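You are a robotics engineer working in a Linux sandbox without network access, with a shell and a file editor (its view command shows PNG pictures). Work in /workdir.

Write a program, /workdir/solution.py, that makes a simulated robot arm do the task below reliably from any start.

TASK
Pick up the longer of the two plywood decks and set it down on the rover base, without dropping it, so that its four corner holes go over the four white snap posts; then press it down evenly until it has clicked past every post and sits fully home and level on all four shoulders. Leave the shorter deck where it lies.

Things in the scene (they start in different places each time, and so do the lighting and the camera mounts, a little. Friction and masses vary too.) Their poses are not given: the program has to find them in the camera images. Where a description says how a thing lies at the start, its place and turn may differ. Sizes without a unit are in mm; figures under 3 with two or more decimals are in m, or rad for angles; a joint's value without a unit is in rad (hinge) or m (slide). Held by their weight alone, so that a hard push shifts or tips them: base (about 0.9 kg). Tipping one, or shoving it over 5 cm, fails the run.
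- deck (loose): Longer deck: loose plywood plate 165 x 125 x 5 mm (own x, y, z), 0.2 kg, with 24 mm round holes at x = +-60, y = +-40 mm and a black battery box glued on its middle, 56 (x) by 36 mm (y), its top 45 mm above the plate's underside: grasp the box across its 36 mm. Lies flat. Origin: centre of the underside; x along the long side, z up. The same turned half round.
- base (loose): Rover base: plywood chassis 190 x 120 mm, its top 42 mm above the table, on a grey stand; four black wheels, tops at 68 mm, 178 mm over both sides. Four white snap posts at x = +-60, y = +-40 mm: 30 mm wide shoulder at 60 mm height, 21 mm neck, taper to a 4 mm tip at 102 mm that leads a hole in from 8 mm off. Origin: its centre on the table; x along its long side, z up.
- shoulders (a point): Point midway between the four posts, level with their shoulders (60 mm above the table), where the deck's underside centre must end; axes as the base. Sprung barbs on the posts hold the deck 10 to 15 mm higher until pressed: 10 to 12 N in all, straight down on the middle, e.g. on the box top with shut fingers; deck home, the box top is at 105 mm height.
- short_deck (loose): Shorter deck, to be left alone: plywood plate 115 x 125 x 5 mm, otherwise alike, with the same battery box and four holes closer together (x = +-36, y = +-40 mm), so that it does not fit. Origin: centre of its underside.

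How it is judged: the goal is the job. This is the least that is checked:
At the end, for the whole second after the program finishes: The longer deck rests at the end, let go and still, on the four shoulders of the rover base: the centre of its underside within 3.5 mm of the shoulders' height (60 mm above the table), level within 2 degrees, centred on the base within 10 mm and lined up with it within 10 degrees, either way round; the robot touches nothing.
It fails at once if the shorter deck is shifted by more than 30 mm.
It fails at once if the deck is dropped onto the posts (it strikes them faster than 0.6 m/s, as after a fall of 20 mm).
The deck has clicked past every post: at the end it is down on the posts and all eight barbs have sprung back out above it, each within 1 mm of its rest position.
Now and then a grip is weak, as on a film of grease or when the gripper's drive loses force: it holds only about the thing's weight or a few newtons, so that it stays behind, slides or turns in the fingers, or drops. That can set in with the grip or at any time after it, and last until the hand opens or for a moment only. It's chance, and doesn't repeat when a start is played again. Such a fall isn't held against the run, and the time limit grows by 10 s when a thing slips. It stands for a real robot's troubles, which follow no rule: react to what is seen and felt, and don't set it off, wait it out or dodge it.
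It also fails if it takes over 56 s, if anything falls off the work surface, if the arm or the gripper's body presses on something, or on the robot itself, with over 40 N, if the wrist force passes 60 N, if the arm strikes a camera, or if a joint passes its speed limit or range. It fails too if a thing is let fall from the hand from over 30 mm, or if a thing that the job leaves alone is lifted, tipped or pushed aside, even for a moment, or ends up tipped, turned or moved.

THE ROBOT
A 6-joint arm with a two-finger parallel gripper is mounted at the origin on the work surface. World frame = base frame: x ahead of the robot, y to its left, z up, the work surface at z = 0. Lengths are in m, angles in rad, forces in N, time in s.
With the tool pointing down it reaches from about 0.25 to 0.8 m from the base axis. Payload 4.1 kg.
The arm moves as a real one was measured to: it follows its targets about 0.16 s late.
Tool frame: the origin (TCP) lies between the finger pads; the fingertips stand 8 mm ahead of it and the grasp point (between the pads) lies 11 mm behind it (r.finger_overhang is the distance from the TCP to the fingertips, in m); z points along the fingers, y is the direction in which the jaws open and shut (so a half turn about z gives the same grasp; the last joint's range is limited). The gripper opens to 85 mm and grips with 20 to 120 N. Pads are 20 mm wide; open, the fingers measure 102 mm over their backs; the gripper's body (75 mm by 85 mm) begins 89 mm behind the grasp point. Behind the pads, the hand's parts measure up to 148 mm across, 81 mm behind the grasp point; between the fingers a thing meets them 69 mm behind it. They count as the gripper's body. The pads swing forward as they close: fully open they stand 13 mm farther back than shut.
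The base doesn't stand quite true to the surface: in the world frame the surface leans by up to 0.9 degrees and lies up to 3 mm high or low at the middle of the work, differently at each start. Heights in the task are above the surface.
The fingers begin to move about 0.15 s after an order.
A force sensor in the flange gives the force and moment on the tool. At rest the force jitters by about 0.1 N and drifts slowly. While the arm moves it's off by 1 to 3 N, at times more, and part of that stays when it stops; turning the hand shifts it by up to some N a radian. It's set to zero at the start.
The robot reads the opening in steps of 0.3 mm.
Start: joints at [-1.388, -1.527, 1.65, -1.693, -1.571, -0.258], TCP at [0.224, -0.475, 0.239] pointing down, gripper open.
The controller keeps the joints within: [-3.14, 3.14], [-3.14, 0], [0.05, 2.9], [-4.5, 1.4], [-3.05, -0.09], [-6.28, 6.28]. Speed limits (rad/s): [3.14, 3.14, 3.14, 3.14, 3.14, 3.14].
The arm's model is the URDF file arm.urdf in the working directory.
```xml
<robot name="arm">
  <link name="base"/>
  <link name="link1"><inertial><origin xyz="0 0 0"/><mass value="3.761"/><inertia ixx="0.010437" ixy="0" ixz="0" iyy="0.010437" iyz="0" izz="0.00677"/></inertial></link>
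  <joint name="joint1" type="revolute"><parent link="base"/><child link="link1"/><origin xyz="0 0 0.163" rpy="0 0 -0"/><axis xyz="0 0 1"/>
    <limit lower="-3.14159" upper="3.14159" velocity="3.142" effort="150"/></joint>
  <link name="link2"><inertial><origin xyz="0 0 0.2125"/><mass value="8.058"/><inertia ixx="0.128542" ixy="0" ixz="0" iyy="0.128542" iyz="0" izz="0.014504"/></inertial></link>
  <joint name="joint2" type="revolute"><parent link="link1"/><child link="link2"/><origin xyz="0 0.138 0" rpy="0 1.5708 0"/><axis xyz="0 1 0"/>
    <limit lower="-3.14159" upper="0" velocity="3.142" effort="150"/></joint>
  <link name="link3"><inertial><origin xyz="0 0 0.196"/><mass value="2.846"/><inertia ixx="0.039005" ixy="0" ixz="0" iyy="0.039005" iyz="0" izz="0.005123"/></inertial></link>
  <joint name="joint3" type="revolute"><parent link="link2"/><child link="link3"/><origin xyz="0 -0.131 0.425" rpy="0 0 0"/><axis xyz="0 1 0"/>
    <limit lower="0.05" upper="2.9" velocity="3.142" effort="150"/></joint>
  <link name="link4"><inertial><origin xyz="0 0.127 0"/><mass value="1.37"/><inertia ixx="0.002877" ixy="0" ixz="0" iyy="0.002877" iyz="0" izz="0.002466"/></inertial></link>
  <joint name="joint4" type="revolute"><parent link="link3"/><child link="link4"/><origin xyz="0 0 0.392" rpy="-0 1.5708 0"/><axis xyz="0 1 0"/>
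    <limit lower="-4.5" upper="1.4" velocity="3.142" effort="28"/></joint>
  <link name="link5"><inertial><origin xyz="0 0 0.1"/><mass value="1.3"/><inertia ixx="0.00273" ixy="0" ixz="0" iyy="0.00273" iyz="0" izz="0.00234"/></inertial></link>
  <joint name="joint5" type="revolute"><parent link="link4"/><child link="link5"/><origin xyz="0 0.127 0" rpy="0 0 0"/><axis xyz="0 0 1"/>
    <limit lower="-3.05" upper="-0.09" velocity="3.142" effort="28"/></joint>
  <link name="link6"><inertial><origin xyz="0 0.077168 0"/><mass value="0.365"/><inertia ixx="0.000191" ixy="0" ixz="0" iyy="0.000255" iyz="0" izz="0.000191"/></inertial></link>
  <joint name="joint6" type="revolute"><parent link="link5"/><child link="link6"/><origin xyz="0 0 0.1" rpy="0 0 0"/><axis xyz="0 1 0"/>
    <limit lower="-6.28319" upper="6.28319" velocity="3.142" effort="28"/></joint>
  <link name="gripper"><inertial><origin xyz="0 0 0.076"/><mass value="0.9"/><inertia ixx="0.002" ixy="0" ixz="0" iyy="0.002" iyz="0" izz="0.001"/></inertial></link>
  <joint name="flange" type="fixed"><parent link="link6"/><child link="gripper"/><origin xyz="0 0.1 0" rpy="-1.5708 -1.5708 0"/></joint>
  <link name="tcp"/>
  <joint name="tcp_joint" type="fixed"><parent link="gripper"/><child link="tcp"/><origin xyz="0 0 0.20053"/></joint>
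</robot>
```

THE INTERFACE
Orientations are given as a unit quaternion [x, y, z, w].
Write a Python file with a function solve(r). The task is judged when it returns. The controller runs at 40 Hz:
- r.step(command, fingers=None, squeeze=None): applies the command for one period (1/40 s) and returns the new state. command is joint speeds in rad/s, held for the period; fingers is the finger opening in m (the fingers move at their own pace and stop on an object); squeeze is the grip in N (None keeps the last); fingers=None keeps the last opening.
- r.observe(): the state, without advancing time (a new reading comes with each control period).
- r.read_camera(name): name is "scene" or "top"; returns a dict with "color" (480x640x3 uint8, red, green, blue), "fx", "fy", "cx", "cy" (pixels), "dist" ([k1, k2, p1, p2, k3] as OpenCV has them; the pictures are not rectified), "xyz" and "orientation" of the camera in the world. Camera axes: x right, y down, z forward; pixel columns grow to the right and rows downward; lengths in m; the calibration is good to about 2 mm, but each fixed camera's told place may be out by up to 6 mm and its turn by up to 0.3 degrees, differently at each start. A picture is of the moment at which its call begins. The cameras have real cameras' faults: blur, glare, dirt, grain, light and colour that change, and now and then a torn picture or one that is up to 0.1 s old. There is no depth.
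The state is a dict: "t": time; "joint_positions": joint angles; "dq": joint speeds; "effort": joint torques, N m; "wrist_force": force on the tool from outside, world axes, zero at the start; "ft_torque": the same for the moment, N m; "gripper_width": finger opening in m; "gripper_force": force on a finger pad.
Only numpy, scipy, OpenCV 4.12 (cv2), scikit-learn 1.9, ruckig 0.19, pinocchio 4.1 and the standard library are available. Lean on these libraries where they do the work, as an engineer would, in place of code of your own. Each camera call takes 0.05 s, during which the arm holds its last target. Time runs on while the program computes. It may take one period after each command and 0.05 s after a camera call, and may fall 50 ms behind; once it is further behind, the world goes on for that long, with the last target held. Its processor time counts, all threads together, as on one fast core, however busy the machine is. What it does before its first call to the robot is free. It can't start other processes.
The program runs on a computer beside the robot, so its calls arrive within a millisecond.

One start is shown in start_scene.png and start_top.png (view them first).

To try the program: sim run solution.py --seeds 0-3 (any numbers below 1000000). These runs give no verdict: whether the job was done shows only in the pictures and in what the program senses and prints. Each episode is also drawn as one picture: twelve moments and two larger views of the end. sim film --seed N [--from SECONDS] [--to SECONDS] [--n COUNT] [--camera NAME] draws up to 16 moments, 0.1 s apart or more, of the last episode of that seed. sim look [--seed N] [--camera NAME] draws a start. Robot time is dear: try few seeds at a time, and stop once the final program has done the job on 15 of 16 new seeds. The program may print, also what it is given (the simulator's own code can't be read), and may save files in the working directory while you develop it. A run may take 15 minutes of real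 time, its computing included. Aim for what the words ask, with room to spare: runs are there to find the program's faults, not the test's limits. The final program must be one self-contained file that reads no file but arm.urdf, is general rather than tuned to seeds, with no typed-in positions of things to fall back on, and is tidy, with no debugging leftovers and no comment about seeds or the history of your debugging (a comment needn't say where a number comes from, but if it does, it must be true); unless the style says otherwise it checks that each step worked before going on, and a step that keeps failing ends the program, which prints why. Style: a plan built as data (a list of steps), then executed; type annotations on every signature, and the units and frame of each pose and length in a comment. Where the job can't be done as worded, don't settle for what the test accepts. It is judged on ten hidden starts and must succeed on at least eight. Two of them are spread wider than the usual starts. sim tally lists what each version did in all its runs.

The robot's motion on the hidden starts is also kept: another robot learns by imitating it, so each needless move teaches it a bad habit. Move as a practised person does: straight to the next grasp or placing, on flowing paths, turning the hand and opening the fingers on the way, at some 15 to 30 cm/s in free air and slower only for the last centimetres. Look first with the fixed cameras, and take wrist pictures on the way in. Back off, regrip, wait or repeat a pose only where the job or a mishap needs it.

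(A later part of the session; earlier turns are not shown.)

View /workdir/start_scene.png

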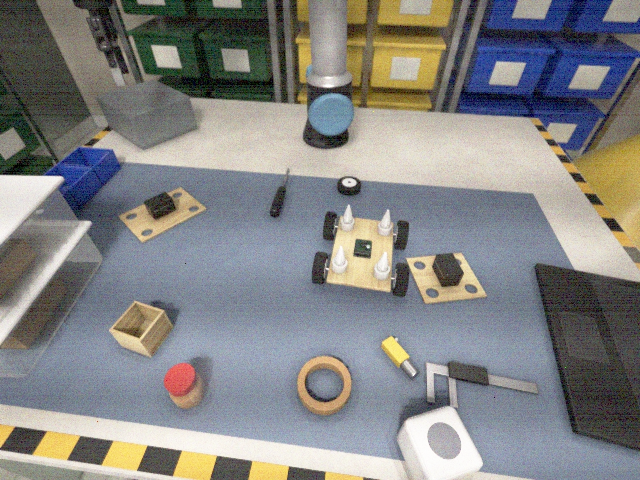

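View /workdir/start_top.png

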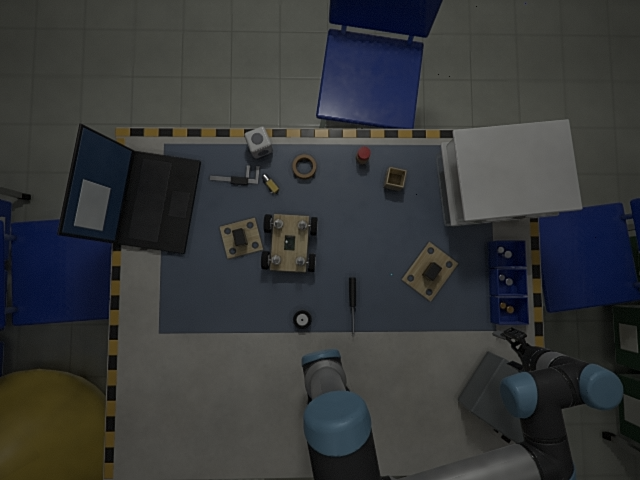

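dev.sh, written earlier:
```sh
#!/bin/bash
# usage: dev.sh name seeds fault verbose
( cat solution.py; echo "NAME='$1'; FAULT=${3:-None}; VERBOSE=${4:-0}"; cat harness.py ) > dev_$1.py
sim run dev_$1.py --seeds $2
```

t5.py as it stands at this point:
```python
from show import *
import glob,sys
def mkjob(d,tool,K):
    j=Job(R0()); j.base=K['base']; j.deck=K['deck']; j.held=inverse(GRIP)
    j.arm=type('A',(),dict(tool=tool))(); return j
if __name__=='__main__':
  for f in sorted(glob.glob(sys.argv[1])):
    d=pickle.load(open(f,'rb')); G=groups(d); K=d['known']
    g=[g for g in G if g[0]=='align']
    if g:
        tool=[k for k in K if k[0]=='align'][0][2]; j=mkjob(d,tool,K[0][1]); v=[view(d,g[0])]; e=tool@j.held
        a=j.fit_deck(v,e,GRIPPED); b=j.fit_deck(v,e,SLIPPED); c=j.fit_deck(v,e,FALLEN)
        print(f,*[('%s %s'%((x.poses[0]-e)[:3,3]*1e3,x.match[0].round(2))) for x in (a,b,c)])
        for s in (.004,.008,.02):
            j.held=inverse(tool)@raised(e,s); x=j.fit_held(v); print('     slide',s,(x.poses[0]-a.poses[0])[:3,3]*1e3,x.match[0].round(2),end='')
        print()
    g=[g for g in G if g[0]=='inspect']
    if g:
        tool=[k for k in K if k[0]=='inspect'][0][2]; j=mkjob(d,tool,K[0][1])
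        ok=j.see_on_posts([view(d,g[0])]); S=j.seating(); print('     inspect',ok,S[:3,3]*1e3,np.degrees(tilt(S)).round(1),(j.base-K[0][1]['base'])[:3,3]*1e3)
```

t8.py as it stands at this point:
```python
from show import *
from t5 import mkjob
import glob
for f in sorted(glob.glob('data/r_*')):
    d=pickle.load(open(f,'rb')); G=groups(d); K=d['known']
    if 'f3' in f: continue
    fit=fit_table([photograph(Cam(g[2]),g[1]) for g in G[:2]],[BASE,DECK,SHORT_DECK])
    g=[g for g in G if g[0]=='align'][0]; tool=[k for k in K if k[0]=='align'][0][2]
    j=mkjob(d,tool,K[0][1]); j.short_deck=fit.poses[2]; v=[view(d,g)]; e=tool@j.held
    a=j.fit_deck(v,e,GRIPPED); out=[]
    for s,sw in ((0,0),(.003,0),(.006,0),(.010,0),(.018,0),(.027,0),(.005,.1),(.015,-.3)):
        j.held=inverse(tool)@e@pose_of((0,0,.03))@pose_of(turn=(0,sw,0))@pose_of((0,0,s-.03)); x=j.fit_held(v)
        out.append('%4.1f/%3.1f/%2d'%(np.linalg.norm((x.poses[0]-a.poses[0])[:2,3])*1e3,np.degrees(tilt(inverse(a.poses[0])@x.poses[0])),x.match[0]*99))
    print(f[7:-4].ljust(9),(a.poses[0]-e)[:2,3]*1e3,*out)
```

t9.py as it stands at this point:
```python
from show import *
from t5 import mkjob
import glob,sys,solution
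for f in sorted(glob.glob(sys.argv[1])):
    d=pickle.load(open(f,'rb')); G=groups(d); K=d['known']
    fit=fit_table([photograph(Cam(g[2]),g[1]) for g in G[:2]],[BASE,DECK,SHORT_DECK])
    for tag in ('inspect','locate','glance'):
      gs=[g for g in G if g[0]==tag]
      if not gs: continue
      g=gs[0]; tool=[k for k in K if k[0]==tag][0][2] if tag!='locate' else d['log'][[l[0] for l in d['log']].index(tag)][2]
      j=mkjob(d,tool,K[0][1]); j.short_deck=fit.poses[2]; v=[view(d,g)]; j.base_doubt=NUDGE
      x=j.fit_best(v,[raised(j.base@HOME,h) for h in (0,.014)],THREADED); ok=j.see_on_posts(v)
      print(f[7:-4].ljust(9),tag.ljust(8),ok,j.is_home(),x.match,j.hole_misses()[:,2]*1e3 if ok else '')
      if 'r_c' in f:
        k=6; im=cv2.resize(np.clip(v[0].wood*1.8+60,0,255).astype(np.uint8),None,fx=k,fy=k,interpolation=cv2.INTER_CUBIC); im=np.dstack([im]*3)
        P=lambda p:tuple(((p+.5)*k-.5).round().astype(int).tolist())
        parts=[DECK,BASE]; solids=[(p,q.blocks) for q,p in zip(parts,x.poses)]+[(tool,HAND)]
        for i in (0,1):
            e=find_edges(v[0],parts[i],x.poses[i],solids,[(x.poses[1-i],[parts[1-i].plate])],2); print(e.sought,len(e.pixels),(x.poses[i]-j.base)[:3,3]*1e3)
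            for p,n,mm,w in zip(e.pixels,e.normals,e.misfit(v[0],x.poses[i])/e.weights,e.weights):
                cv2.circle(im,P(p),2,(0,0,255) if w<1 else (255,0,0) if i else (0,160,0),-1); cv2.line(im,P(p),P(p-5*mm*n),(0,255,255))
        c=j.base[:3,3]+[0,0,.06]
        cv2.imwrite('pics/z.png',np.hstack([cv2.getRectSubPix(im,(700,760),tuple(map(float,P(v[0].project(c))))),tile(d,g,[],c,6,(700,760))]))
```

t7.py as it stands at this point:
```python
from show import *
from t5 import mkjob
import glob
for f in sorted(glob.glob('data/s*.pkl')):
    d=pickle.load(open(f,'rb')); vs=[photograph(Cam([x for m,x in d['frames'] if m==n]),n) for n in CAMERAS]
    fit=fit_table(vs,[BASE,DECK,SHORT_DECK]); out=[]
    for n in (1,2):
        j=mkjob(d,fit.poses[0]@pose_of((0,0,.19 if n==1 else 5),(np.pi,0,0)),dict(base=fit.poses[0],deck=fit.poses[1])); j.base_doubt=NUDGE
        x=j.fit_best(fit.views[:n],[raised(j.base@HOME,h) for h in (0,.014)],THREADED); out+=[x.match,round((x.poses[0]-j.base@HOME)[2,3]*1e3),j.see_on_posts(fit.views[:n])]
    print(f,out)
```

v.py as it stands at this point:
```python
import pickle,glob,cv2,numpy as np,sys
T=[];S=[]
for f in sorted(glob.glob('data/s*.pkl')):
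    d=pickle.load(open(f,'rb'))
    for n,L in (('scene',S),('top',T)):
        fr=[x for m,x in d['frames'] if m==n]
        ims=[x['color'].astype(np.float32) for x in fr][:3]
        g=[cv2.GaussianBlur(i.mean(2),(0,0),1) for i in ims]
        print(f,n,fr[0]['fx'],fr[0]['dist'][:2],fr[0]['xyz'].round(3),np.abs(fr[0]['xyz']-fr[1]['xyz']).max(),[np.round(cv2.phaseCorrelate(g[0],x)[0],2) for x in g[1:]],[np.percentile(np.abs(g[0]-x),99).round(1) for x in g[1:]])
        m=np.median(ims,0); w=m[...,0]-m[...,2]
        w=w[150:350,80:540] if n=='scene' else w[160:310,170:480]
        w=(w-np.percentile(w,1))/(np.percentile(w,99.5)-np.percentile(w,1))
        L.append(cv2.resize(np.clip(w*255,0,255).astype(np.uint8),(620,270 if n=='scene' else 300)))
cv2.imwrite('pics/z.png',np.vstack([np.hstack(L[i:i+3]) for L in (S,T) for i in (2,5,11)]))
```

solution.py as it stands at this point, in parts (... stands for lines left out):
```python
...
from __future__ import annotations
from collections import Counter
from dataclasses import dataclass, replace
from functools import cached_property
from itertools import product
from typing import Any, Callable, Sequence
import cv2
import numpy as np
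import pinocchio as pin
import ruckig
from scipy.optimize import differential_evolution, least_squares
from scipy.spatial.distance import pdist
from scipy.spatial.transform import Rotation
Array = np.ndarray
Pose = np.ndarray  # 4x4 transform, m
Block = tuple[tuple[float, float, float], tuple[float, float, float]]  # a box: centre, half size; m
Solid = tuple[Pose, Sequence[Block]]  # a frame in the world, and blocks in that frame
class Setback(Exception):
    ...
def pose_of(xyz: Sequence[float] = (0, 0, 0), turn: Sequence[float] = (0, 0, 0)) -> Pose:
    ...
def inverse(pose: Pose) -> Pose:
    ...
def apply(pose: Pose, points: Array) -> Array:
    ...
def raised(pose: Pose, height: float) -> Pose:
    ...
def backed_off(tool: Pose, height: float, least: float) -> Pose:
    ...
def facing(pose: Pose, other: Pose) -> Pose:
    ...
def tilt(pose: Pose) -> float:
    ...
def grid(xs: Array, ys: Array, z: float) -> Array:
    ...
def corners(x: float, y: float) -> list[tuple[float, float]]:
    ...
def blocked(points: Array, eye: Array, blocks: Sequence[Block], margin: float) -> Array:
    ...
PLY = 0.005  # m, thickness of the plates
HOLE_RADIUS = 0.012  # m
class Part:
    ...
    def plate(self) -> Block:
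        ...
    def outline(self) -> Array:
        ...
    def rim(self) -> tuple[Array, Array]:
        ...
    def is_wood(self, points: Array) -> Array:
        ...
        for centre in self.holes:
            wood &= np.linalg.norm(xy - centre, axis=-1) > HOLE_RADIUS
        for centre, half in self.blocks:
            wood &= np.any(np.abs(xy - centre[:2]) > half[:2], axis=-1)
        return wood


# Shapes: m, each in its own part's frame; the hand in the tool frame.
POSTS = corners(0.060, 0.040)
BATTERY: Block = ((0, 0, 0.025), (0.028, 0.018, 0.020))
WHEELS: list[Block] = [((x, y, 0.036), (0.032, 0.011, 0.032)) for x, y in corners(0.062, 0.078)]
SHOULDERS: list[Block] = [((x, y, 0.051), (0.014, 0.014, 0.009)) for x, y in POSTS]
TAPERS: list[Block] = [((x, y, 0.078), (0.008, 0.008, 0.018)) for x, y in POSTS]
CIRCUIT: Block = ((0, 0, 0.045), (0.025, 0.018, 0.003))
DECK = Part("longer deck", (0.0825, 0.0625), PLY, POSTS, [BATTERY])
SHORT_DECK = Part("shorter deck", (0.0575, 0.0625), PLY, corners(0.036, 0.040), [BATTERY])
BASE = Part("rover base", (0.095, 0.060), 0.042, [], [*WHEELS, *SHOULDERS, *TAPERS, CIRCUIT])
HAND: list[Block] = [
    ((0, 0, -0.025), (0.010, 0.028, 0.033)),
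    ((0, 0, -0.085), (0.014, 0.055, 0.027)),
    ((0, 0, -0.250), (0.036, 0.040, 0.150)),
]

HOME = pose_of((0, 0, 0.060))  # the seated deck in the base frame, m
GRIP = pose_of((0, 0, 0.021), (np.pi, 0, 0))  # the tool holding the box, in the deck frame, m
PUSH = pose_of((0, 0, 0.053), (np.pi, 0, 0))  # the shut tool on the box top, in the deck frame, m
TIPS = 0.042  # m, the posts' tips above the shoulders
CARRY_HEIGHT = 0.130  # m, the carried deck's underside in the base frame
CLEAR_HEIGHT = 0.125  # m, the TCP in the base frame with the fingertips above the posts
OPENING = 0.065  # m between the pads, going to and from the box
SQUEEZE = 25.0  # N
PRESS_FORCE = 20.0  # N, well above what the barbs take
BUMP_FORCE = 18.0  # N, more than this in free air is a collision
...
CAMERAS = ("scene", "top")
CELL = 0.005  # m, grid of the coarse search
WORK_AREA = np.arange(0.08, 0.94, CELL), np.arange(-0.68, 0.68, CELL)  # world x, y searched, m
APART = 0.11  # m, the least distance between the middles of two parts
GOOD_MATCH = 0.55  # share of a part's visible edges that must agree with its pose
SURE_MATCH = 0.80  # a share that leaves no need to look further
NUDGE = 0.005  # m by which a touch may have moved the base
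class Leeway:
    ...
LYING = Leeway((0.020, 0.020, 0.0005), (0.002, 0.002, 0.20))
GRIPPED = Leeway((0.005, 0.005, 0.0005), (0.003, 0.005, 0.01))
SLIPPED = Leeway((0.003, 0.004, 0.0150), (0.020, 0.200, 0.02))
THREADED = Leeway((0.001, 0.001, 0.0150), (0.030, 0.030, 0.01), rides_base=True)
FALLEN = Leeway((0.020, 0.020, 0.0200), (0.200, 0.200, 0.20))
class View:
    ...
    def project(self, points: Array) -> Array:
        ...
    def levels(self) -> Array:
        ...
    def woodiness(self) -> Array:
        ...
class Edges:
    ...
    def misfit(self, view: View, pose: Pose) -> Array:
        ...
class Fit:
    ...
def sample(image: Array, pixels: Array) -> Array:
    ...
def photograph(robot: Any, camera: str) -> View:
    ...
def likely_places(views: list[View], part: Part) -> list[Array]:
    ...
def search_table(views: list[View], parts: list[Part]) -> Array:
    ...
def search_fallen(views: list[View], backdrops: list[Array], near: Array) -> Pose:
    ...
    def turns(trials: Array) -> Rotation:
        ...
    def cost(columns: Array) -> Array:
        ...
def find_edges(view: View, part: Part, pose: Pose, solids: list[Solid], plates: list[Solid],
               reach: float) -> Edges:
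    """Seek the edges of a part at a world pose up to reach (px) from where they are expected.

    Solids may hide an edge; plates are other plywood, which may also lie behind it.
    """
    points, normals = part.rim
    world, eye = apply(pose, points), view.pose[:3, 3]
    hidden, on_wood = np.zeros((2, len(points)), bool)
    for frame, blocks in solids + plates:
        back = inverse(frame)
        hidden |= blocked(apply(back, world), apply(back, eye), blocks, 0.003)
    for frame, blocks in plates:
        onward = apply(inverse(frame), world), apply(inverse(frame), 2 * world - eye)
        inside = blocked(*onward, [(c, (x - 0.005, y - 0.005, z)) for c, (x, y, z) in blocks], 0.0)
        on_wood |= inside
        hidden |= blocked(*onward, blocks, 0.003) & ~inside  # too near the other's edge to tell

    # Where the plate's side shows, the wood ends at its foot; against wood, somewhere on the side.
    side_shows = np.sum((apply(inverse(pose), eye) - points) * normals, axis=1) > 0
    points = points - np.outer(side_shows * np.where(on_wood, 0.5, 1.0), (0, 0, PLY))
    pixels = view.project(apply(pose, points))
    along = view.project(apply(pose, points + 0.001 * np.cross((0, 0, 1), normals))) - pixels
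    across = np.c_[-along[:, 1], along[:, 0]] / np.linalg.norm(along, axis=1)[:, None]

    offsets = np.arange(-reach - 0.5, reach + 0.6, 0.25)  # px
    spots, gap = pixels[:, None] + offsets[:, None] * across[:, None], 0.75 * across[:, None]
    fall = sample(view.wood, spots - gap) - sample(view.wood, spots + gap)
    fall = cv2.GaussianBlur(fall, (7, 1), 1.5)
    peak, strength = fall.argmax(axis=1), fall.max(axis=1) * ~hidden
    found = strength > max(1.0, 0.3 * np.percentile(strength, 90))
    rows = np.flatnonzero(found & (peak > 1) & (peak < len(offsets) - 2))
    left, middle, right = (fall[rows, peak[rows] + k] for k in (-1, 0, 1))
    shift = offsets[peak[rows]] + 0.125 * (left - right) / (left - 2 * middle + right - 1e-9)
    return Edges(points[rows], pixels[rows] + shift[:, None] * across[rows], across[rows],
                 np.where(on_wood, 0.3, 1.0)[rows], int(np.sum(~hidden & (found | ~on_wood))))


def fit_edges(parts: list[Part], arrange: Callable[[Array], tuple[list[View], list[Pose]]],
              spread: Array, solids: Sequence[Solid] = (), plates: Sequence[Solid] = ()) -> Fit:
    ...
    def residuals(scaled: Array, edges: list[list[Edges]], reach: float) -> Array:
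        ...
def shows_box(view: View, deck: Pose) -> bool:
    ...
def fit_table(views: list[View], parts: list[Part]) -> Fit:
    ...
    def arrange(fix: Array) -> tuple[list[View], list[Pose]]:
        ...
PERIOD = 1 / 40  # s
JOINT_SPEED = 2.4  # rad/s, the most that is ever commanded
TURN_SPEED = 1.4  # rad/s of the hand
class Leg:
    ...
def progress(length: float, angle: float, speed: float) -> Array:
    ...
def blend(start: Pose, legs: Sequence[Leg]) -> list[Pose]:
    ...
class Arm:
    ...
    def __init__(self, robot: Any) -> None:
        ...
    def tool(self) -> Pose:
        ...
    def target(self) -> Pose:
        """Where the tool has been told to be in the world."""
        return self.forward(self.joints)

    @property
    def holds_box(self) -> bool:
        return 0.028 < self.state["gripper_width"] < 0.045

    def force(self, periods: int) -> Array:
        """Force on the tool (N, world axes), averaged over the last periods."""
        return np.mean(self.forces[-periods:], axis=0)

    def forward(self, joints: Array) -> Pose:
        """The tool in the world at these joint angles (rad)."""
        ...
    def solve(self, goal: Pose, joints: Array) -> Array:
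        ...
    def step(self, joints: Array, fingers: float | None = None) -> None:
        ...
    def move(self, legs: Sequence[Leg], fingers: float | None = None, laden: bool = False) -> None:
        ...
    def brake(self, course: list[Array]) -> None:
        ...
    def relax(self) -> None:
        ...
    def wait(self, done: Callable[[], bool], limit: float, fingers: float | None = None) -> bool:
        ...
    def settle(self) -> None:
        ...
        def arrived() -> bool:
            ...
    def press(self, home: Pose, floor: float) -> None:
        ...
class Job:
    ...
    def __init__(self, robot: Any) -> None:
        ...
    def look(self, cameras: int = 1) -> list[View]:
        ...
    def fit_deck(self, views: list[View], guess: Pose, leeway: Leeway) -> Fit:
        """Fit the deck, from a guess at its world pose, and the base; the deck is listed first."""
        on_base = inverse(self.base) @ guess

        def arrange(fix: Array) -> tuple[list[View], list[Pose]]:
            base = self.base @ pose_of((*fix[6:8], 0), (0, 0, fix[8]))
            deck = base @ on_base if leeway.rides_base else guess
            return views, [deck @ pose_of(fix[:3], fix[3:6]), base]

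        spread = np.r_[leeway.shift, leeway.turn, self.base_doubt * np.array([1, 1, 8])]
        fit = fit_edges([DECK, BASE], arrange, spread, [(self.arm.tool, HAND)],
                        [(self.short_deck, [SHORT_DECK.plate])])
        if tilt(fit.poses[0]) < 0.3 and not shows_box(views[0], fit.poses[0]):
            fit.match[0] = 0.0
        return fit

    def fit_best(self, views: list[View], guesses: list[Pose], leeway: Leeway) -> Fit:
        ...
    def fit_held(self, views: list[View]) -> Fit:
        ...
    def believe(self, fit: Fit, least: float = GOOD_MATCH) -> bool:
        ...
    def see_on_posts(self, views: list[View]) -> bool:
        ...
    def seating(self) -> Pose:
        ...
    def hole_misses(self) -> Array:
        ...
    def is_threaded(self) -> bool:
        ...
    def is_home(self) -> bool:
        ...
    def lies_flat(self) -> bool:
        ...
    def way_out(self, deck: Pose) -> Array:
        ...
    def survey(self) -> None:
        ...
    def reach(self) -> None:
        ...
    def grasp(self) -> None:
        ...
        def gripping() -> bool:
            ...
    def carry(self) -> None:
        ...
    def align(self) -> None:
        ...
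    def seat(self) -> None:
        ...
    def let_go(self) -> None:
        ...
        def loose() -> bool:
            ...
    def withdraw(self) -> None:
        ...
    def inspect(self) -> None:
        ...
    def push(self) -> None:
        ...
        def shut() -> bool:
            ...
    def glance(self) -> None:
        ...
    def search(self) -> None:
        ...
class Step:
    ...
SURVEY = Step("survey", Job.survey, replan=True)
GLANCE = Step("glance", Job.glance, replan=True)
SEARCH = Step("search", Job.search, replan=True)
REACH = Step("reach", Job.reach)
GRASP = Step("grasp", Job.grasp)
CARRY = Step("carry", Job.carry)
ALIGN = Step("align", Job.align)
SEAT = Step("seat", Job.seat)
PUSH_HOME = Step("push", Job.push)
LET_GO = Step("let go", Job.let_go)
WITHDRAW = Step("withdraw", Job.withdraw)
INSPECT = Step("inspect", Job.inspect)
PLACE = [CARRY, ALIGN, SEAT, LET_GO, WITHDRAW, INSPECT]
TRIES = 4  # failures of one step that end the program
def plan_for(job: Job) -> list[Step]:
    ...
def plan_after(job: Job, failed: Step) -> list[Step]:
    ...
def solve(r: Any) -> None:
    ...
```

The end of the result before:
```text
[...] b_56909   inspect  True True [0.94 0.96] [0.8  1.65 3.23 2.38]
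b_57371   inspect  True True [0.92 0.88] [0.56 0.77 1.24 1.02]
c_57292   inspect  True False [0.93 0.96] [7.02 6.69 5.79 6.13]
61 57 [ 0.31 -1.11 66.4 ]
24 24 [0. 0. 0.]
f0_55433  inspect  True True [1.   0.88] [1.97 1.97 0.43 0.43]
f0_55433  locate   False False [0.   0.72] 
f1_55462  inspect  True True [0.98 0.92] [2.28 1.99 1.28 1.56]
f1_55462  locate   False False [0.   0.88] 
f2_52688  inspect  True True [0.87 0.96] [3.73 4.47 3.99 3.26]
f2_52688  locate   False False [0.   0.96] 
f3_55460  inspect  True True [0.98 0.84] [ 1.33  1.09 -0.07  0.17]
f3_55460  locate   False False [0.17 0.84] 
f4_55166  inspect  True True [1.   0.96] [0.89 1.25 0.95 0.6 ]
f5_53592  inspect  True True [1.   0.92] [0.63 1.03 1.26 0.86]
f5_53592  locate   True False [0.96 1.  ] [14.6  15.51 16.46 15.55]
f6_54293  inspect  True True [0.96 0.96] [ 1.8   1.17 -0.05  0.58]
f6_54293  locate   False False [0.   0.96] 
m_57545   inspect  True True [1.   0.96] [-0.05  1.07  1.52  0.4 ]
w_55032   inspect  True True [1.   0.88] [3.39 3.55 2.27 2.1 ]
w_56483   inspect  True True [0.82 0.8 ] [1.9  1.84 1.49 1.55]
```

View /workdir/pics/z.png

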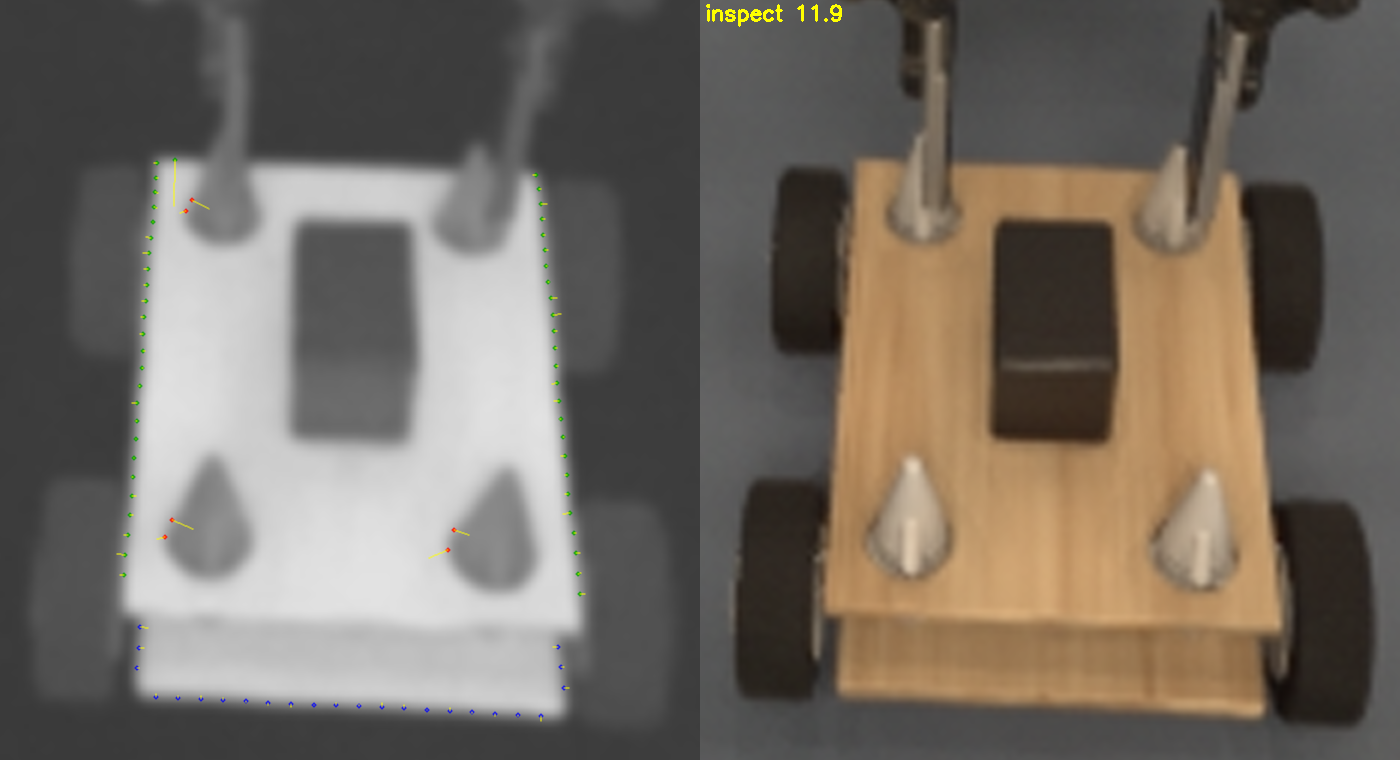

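```bash
cd /workdir; cp solution.py v1.py; python - <<'E'
s=open('solution.py').read()
def rep(a,b):
    global s
    assert s.count(a)==1,a
    s=s.replace(a,b)
rep('''HAND: list[Block] = [
    ((0, 0, -0.025), (0.010, 0.028, 0.033)),
    ((0, 0, -0.085), (0.014, 0.055, 0.027)),
    ((0, 0, -0.250), (0.036, 0.040, 0.150)),
]
''','''PALM: list[Block] = [((0, 0, -0.09), (0.014, 0.055, 0.025)), ((0, 0, -0.25), (0.036, 0.040, 0.150))]
''')
rep("the hand in the tool frame","the palm in the tool frame")
rep('''    def force(self, periods''','''    @property
    def hand(self) -> Solid:
        """The hand as something that blocks the view."""
        aside = self.state["gripper_width"] / 2 + 0.004  # m along the tool's y
        fingers = [((0, y, -0.030), (0.010, 0.004, 0.038)) for y in (-aside, aside)]
        return self.tool, PALM + fingers

    def force(self, periods''')
rep("[(self.arm.tool, HAND)]","[self.arm.hand]")
rep("found = strength > max(1.0, 0.3 * np.percentile(strength, 90))","found = strength > np.maximum(1.0, np.where(on_wood, 0.12, 0.3) * np.percentile(strength, 90))")
open('solution.py','w').write(s)
t=open('t5.py').read()
t=t.replace("def mkjob(d,tool,K):","def mkjob(d,tool,K,w=.035):").replace("j.arm=type('A',(),dict(tool=tool))()","j.arm=type('A',(),dict(tool=tool,state=dict(gripper_width=w),hand=Arm.hand))()")
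open('t5.py','w').write(t)
t=open('t9.py').read().replace("mkjob(d,tool,K[0][1])","mkjob(d,tool,K[0][1],.065)").replace("[(tool,HAND)]","[j.arm.hand]"); open('t9.py','w').write(t)
t=open('t7.py').read().replace("j.base_doubt=NUDGE","j.base_doubt=NUDGE; j.short_deck=fit.poses[2]"); open('t7.py','w').write(t)
E
python t9.py 'data/r_*'; python t8.py | cut -c1-150; python t7.py | grep -c True
```

```text
a_52465   inspect  True True [0.97 0.88] [1.75 2.74 1.72 0.73]
a_55636   inspect  True True [1.   0.92] [ 0.31  0.34 -0.42 -0.45]
a_56159   inspect  True True [1.   0.96] [1.35 1.67 0.9  0.59]
a_56159   locate   True True [1.   0.96] [1.32 1.68 0.99 0.63]
b_54133   inspect  True True [1.   0.96] [ 0.91  0.78 -0.02  0.12]
b_54728   inspect  True True [0.95 0.96] [2.81 2.63 1.78 1.96]
b_55559   inspect  True True [0.95 1.  ] [2.16 1.43 0.64 1.37]
b_55866   inspect  True True [1.   0.96] [1.54 0.29 0.65 1.9 ]
b_55962   inspect  True True [1. 1.] [ 2.01  0.62 -0.11  1.28]
b_56082   inspect  True True [1.   0.96] [1.34 1.94 1.15 0.55]
b_56909   inspect  True True [0.95 0.96] [0.88 0.62 1.91 2.18]
b_57371   inspect  True True [1.   0.88] [0.83 0.61 0.93 1.15]
c_57292   inspect  True True [1.   0.88] [3.96 3.25 2.3  3.01]
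88 88 [ 1.52 -0.97 63.12]
22 22 [0. 0. 0.]
f0_55433  inspect  True True [1.   0.88] [1.78 1.93 0.43 0.29]
f0_55433  locate   False False [0.   0.72] 
f1_55462  inspect  True True [0.98 0.92] [2.36 2.02 1.29 1.63]
f1_55462  locate   False False [0.   0.88] 
f2_52688  inspect  True True [0.88 0.96] [3.39 2.93 2.83 3.29]
f2_52688  locate   False False [0. 1.] 
f3_55460  inspect  True True [1.   0.84] [0.91 0.97 0.09 0.03]
f3_55460  locate   False False [0.17 0.88] 
f4_55166  inspect  True True [1.   0.96] [0.89 1.25 0.95 0.6 ]
f5_53592  inspect  True True [1.   0.92] [0.63 1.03 1.26 0.86]
f5_53592  locate   True False [0.96 1.  ] [14.6  15.51 16.46 15.55]
f6_54293  inspect  True True [1.   0.96] [0.95 0.91 0.05 0.09]
f6_54293  locate   False False [0.   0.96] 
m_57545   inspect  True True [1.   0.96] [-0.05  1.12  1.51  0.34]
w_55032   inspect  True True [1.   0.88] [3.11 3.74 2.49 1.86]
w_56483   inspect  True True [0.85 0.8 ] [1.62 1.71 1.42 1.33]
a_52465   [-4.61  3.74]  0.0/0.0/92  3.5/0.1/95  6.8/0.2/95  9.6/1.7/91  3.1/0.3/92  3.0/0.3/92  4.5/0.5/92  1.2/1.4/86
a_55636   [-0.19  0.52]  0.0/0.0/95  3.0/0.1/96  5.3/0.9/91  5.5/0.9/92  2.8/0.6/95  2.9/0.6/96  2.7/5.7/70  2.9/0.6/83
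a_56159   [-0.43 -0.97]  0.0/0.0/94  2.7/0.1/94  5.1/1.0/94  5.6/1.1/94  2.7/0.2/94  3.0/0.8/83  1.5/0.2/93  5.8/1.7/79
b_54133   [-1.95  0.95]  0.0/0.0/87  3.3/0.1/87  6.5/0.3/87  6.3/0.5/88  4.0/0.6/88  3.8/0.6/88  2.6/0.8/88  4.3/0.5/88
b_54728   [-4.8  -2.15]  0.0/0.0/93  3.0/0.1/95  6.0/0.2/96 10.1/1.6/92  4.1/0.3/96  4.1/0.3/96  2.8/0.3/96  3.8/0.3/96
b_55559   [ 3.53 -2.92]  0.0/0.0/77  1.9/0.6/77  0.5/0.4/78  2.4/0.5/79  2.7/0.5/78  2.5/0.5/78  4.4/0.7/79  6.3/1.1/79
b_55866   [-2.23 -0.39]  0.0/0.0/87  2.1/0.0/97  4.2/0.0/88  8.4/2.4/89  1.9/1.0/99  1.8/1.0/99  8.5/5.4/79  0.5/0.2/87
b_55962   [-4.02 -1.06]  0.0/0.0/85  3.7/0.1/86  7.2/0.1/87  7.4/0.9/86  4.2/0.4/85  4.1/0.4/85  2.5/0.2/86  4.8/0.5/85
b_56082   [0.58 1.05]  0.0/0.0/92  2.7/0.0/90  4.4/0.4/91  4.5/0.4/91  2.7/0.3/87  2.4/0.2/90  1.1/0.6/91  1.9/0.4/91
b_56909   [-1.35 -2.06]  0.0/0.0/85  3.4/0.1/95  5.8/0.8/95  6.5/0.9/95  4.4/0.3/83  5.6/0.7/95  2.9/5.6/73  6.0/0.8/94
b_57371   [-2.69  0.42]  0.0/0.0/77  2.3/0.0/94  4.5/0.1/95  7.1/0.1/95  5.1/0.4/97  5.0/0.3/97  9.0/5.7/64  2.6/1.1/97
c_57292   [-0.64 -4.75]  0.0/0.0/89  2.1/0.1/97  4.0/0.1/96  5.4/0.6/97  3.7/0.5/96  3.7/0.6/93  1.5/5.6/95  3.5/0.5/96
f0_55433  [-3.1  -0.52]  0.0/0.0/95  2.8/0.1/94  5.6/0.1/84  1.1/0.5/95  1.3/0.5/95  1.2/0.5/95  0.3/0.3/95  1.1/0.5/95
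f1_55462  [-0.95  0.17]  0.0/0.0/93  3.4/0.1/93  6.1/0.8/94  6.5/0.8/94  5.0/0.7/93  5.1/0.6/94  2.2/5.6/72  5.5/0.7/94
f2_52688  [-1.56 -2.18]  0.0/0.0/78  3.4/0.1/86  6.4/0.3/88  7.7/0.9/94  6.6/0.8/95  6.8/0.8/95  1.9/5.6/71  7.0/0.8/95
f4_55166  [-3.44  3.39]  0.0/0.0/87  3.7/0.1/90  7.3/0.2/90  7.5/0.7/91  5.5/0.4/90  5.6/0.4/90  2.5/5.5/63  6.1/0.5/90
f5_53592  [1.29 1.17]  0.0/0.0/88  3.1/0.7/90  3.4/0.8/91  1.5/0.5/89  1.5/0.5/89  1.6/0.6/91  0.3/0.4/89  2.2/0.6/89
f6_54293  [ 1.83 -0.11]  0.0/0.0/96  2.6/0.1/97  3.0/0.3/95  2.6/0.3/95  0.2/0.7/96  0.4/0.7/97  1.3/0.5/96  2.0/1.8/84
m_57545   [-0.28 -5.11]  0.0/0.0/90  3.3/0.1/90  5.9/0.7/88  5.8/0.7/88  2.6/0.7/89  2.8/0.6/89  4.0/5.7/73  3.3/0.5/89
w_55032   [-1.25 -3.26]  0.0/0.0/93  2.5/0.0/97  4.9/0.2/96  7.2/1.1/96  4.2/0.2/96  4.2/0.2/97  2.4/5.4/68  6.0/1.0/83
w_56483   [-2.71  0.93]  0.0/0.0/97  2.5/0.1/99  5.0/0.2/97  7.3/1.3/96  3.0/0.2/99  3.0/0.2/99  8.1/5.6/64  1.1/0.8/99
0
```

```bash
cd /workdir; sed -i "s/e=tool@j.held$/j.held=inverse(pose_of((0,0,.021 if 'r_c' in f else .019),(np.pi,0,0))); e=tool@j.held/" t8.py; python t8.py | cut -c1-64; ./dev.sh g 18 "('carry',1.75,0.3)" | grep -v drawn; ./dev.sh g 2 "('carry',0.35,0.3)" | grep -v drawn
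```

```text
a_52465   [-2.33  3.42]  0.0/0.0/93  3.4/0.1/95  6.6/0.1/87  5.9
a_55636   [1.72 1.03]  0.0/0.0/96  2.9/0.7/94  3.6/0.9/92  3.1/0
a_56159   [ 1.41 -0.87]  0.0/0.0/94  2.6/0.1/94  3.7/1.1/94  0.9
b_54133   [0.27 1.08]  0.0/0.0/87  3.2/0.2/87  4.5/0.5/87  3.6/0
b_54728   [-2.95 -1.52]  0.0/0.0/95  3.0/0.1/96  6.0/0.2/95  8.1
b_55559   [ 6.17 -1.79]  1.0/0.5/77  2.0/0.5/78  3.2/0.4/78  5.2
b_55866   [-1.04  0.41]  0.0/0.0/97  2.0/0.0/89  4.1/0.1/85  7.1
b_55962   [-1.57 -0.74]  0.0/0.0/86  3.6/0.1/87  6.1/1.0/87  1.6
b_56082   [2.38 1.53]  0.0/0.0/92  2.2/0.3/91  2.8/0.4/91  2.4/0
b_56909   [ 1.   -2.18]  0.0/0.0/91  3.2/0.1/95  4.1/0.8/95  4.1
b_57371   [-1.42  1.3 ]  0.0/0.0/87  2.2/0.1/95  4.3/0.1/97  6.7
c_57292   [-0.64 -4.75]  0.0/0.0/89  2.1/0.1/97  4.0/0.1/96  5.4
f0_55433  [-1.34  0.08]  0.0/0.0/96  2.8/0.0/89  5.4/0.0/73  0.7
f1_55462  [1.38 0.29]  0.0/0.0/94  3.1/0.6/93  4.2/0.8/94  4.0/0
f2_52688  [ 0.68 -1.94]  0.0/0.0/82  3.1/0.1/87  5.1/0.8/94  5.5
f4_55166  [-0.99  3.69]  0.0/0.0/90  3.6/0.1/90  5.3/0.7/90  4.7
f5_53592  [3.43 2.02]  0.0/0.0/89  1.1/0.7/90  0.8/0.7/90  0.7/0
f6_54293  [3.54 0.26]  0.0/0.0/97  1.3/0.3/95  1.1/0.2/95  1.5/0
m_57545   [ 1.84 -4.34]  0.0/0.0/90  3.4/0.1/86  4.0/0.7/88  3.0
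w_55032   [ 0.27 -2.59]  0.0/0.0/97  2.4/0.1/97  4.8/0.3/96  5.6
w_56483   [-1.21  1.53]  0.0/0.0/99  2.5/0.1/99  5.0/0.3/95  5.5
seed 18: ran (13.43 s, 0.56 s of it while the program computed)
  peaks (forces smoothed over 0.04 s; joint_speed as a share of its limit): {'wrist_N': 29.03, 'joint_speed': 0.27}
  printed:
    survey    0.00 +0.57 F[0 0 0] base [595.1  71.8  -0.8] deck [441.2 252.7  -1.5] out [0. 0. 0.]
    INJECT 6.39
    carry     4.64 +1.97 F[2.4 2.5 4.9] LOWGRIP 0.0
    align     6.62 +0.62 F[0.4 1.2 0.8] seating [ 199.7 -128.6  -60. ] [ -0.    0.  -18.8] match [(14, 92), (22, 92), (37, 92), (15, 93), (16, 100), (12, 92)] LOWGRIP 0.0
    6.8 s, align: the deck slipped out of the fingers
    glance    8.33 +0.33 F[0.7 0.4 1.2] seating [0.2 0.1 8. ] [ 0.8  5.  -0.2] match [(100, 92)]
    push      8.66 +2.50 F[ 8.9  1.1 28.9] Fend [-8.2  0.4 28.5]
    inspect  11.81 +0.33 F[0.2 0.8 0.5] seating [-0.   0.   1.3] [ 0.3  0.3 -0. ] match [(100, 92)]
    The deck is home on all four shoulders.
    data/r_g_54340.pkl
1 run
seed 2: ran (23.61 s, 0.76 s of it while the program computed)
  peaks (forces smoothed over 0.04 s; joint_speed as a share of its limit): {'wrist_N': 26.17, 'joint_speed': 0.59}
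  printed:
    survey    0.00 +0.57 F[0 0 0] base [553.3   7.9  -0.7] deck [615.4 183.    1.9] out [ 1.9 19.9  0.3]
    INJECT 4.97
    carry     4.62 +1.35 F[3.2 1.2 5. ] LOWGRIP 0.0
    6.0 s, carry: the deck slipped out of the fingers
    glance    7.07 +0.35 F[0.8 0.7 0.4] seating [ -45.5 -180.1  -60. ] [  0.    0.  -62.2] match [(0, 96), (0, 100), (40, 100)]
    7.2 s, glance: the deck is neither on the posts nor where it lay
    search    7.42 +4.44 F[1.8 1.8 1.7] seating [ -45.8 -197.9  -59.7] [  0.3  -0.2 -61.9] match [(0, 95), (0, 100), (100, 91)]
    carry    15.96 +1.97 F[1.5 3.  5. ]
    align    17.93 +0.32 F[0.9 1.3 0.7] seating [-1.3 -1.8 69.9] [ 0.   0.1 -0.5] match [(98, 100)]
    seat     18.26 +2.75 F[ 8.   2.3 28.3] seating [-0.8  0.1  1.1] [0.  0.2 0. ] Fend [-4.3  1.8 23.8]
    inspect  21.98 +0.32 F[0.5 0.6 0.6] seating [-0.2  0.6  0.3] [ 0.4  0.1 -0. ] match [(100, 96)]
    The deck is home on all four shoulders.
    data/r_g_55636.pkl
1 run
```

```bash
cd /workdir; awk 'length>100{print FNR": "$0}' solution.py; md5sum solution.py; (sim run solution.py --seeds 3000-3007; sim run solution.py --seeds 3008-3015) | grep -v -e '^  printed' -e drawn | sed 's/peaks (.*limit)://'
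python - <<'E'
import cv2,glob,numpy as np
T=[]
for s in range(3000,3016):
    im=cv2.imread(glob.glob(f'pics/film_*_{s}.png')[0])[675:,600:][140:370,100:540]
    im=cv2.resize(im,(500,262),interpolation=cv2.INTER_CUBIC); im=np.clip(im*(125/im.mean()),0,255).astype(np.uint8); cv2.putText(im,str(s),(5,20),0,.6,(0,255,255),2); T.append(im)
cv2.imwrite('pics/z.png',np.vstack([np.hstack(T[i:i+4]) for i in range(0,16,4)]))
E
```

View /workdir/pics/z.png

```text
74230e23959fdeb64847820758e2a753  solution.py
seed 3000: ran (12.82 s, 0.23 s of it while the program computed)
   {'wrist_N': 31.06, 'joint_speed': 0.28}
    The deck is home on all four shoulders.
seed 3001: ran (11.32 s, 0.23 s of it while the program computed)
   {'wrist_N': 25.43, 'joint_speed': 0.43}
    The deck is home on all four shoulders.
seed 3002: ran (11.33 s, 0.21 s of it while the program computed)
   {'wrist_N': 31.37, 'joint_speed': 0.29}
    The deck is home on all four shoulders.
seed 3003: ran (11.23 s, 0.23 s of it while the program computed)
   {'wrist_N': 26.63, 'joint_speed': 0.44}
    The deck is home on all four shoulders.
seed 3004: ran (12.38 s, 0.23 s of it while the program computed)
   {'wrist_N': 22.34, 'joint_speed': 0.23}
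    The deck is home on all four shoulders.
seed 3005: ran (17.9 s, 0.23 s of it while the program computed)
   {'wrist_N': 29.06, 'joint_speed': 0.42}
    6.2 s, carry: the deck slipped out of the fingers
    The deck is home on all four shoulders.
seed 3006: ran (12.78 s, 0.23 s of it while the program computed)
   {'wrist_N': 31.06, 'joint_speed': 0.38}
    The deck is home on all four shoulders.
seed 3007: ran (12.68 s, 0.23 s of it while the program computed)
   {'wrist_N': 30.63, 'joint_speed': 0.26}
    The deck is home on all four shoulders.
8 run
seed 3008: ran (12.47 s, 0.24 s of it while the program computed)
   {'wrist_N': 30.59, 'joint_speed': 0.26}
    The deck is home on all four shoulders.
seed 3009: ran (13.57 s, 0.23 s of it while the program computed)
   {'wrist_N': 30.99, 'joint_speed': 0.3}
    The deck is home on all four shoulders.
seed 3010: ran (13.49 s, 0.24 s of it while the program computed)
   {'wrist_N': 27.36, 'joint_speed': 0.29}
    The deck is home on all four shoulders.
seed 3011: ran (11.37 s, 0.25 s of it while the program computed)
   {'wrist_N': 27.5, 'joint_speed': 0.46}
    The deck is home on all four shoulders.
seed 3012: ran (13.5 s, 0.23 s of it while the program computed)
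   {'wrist_N': 25.62, 'joint_speed': 0.48}
    The deck is home on all four shoulders.
seed 3013: ran (11.07 s, 0.24 s of it while the program computed)
   {'wrist_N': 28.69, 'joint_speed': 0.21}
    The deck is home on all four shoulders.
seed 3014: ran (10.88 s, 0.21 s of it while the program computed)
   {'wrist_N': 28.34, 'joint_speed': 0.53}
    The deck is home on all four shoulders.
seed 3015: ran (11.17 s, 0.22 s of it while the program computed)
   {'wrist_N': 28.6, 'joint_speed': 0.59}
    The deck is home on all four shoulders.
8 run
```

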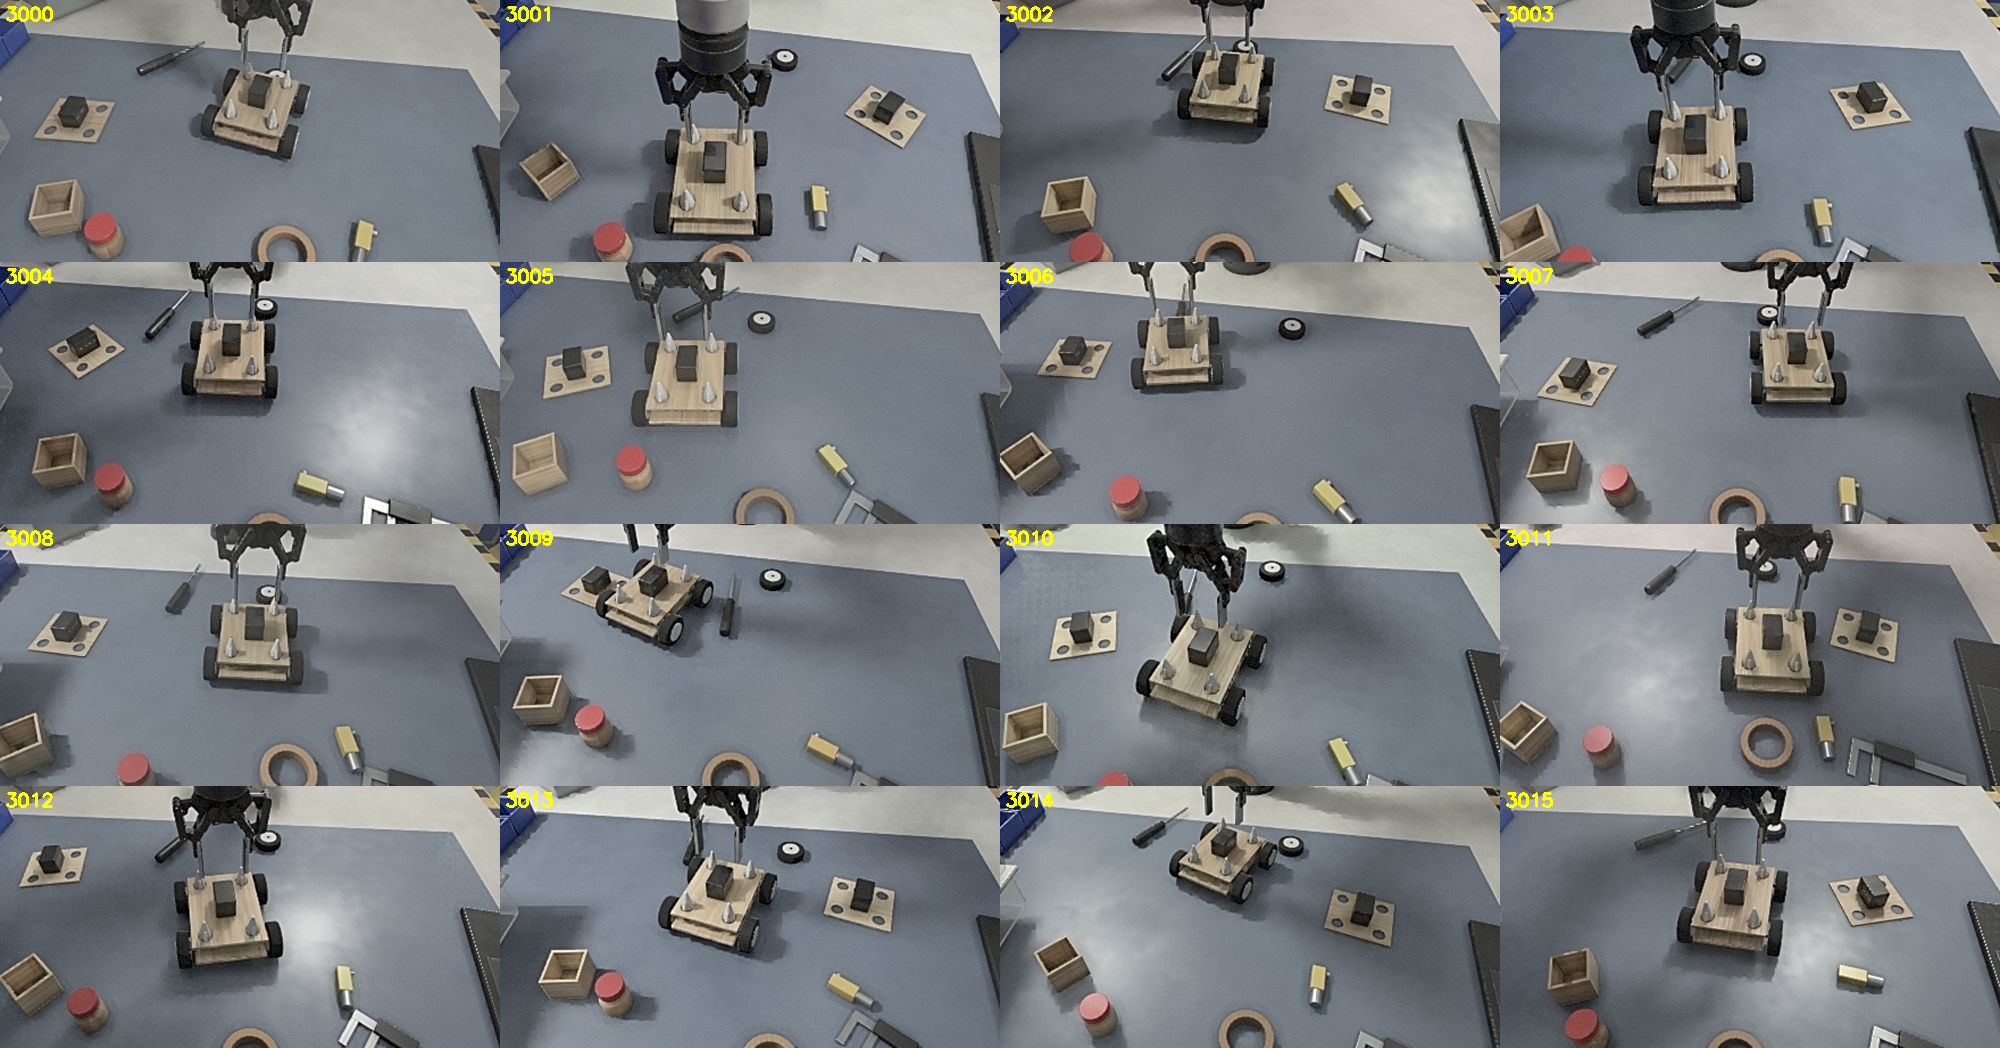

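```bash
cd /workdir; p=$(sim film --seed 3005 --from 4.5 --to 10.5 --n 12 | grep -o '/workdir.*png'); cp $p pics/z.png; sim tally | tail -30; mkdir -p dev; mv capture.py v.py v1.py vis.py proto.py t?.py show.py spybox.py harness.py dev.sh dev_*.py data looks dev/; rm -rf __pycache__; ls; md5sum solution.py; grep -n -i -e seed -e debug -e 'open(' solution.py
```

View /workdir/pics/z.png

```text
versions 1-10: 24 runs
version 11, dev_f5.py: 1 runs, on seeds 9; peak wrist force 31 N, highest fall 34 mm, largest shift of a thing to be left alone 0 mm
version 12, dev_f6.py: 1 runs, on seeds 16; peak wrist force 25 N, highest fall 34 mm, largest shift of a thing to be left alone 0 mm
version 13, dev_b.py: 8 runs, on seeds 100-107; peak wrist force 32 N, highest fall 0 mm, largest shift of a thing to be left alone 0 mm
version 14, dev_m.py: 1 runs, on seeds 20; peak wrist force 40 N, highest fall 0 mm, largest shift of a thing to be left alone 0 mm
version 15, dev_w.py: 1 runs, on seeds 21; peak wrist force 19 N, highest fall 0 mm, largest shift of a thing to be left alone 0 mm
version 16, dev_m.py: 1 runs, on seeds 20; peak wrist force 40 N, highest fall 0 mm, largest shift of a thing to be left alone 0 mm
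version 17, dev_w.py: 1 runs, on seeds 23; peak wrist force 27 N, highest fall 0 mm, largest shift of a thing to be left alone 0 mm
version 18, solution.py: 16 runs, on seeds 2000-2015; peak wrist force 31 N, highest fall 0 mm, largest shift of a thing to be left alone 0 mm
version 19, dev_c.py: 1 runs, on seeds 2014; peak wrist force 26 N, highest fall 0 mm, largest shift of a thing to be left alone 0 mm
version 20, dev_g.py: 1 runs, on seeds 18; peak wrist force 29 N, highest fall 33 mm, largest shift of a thing to be left alone 0 mm
version 21, dev_g.py: 1 runs, on seeds 2; peak wrist force 26 N, highest fall 0 mm, largest shift of a thing to be left alone 0 mm
version 22, solution.py as it stands: 16 runs, on seeds 3000-3015; peak wrist force 31 N, highest fall 24 mm, largest shift of a thing to be left alone 0 mm
arm.urdf
dev
pics
solution.py
start_scene.png
start_top.png
74230e23959fdeb64847820758e2a753  solution.py
```

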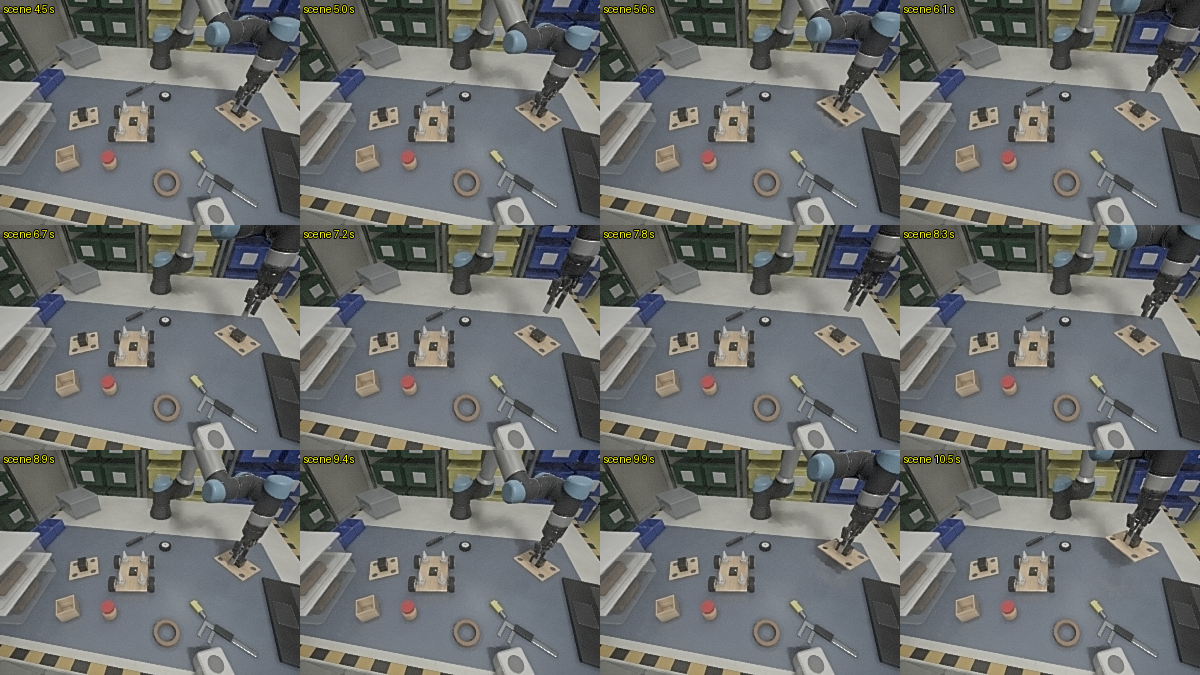

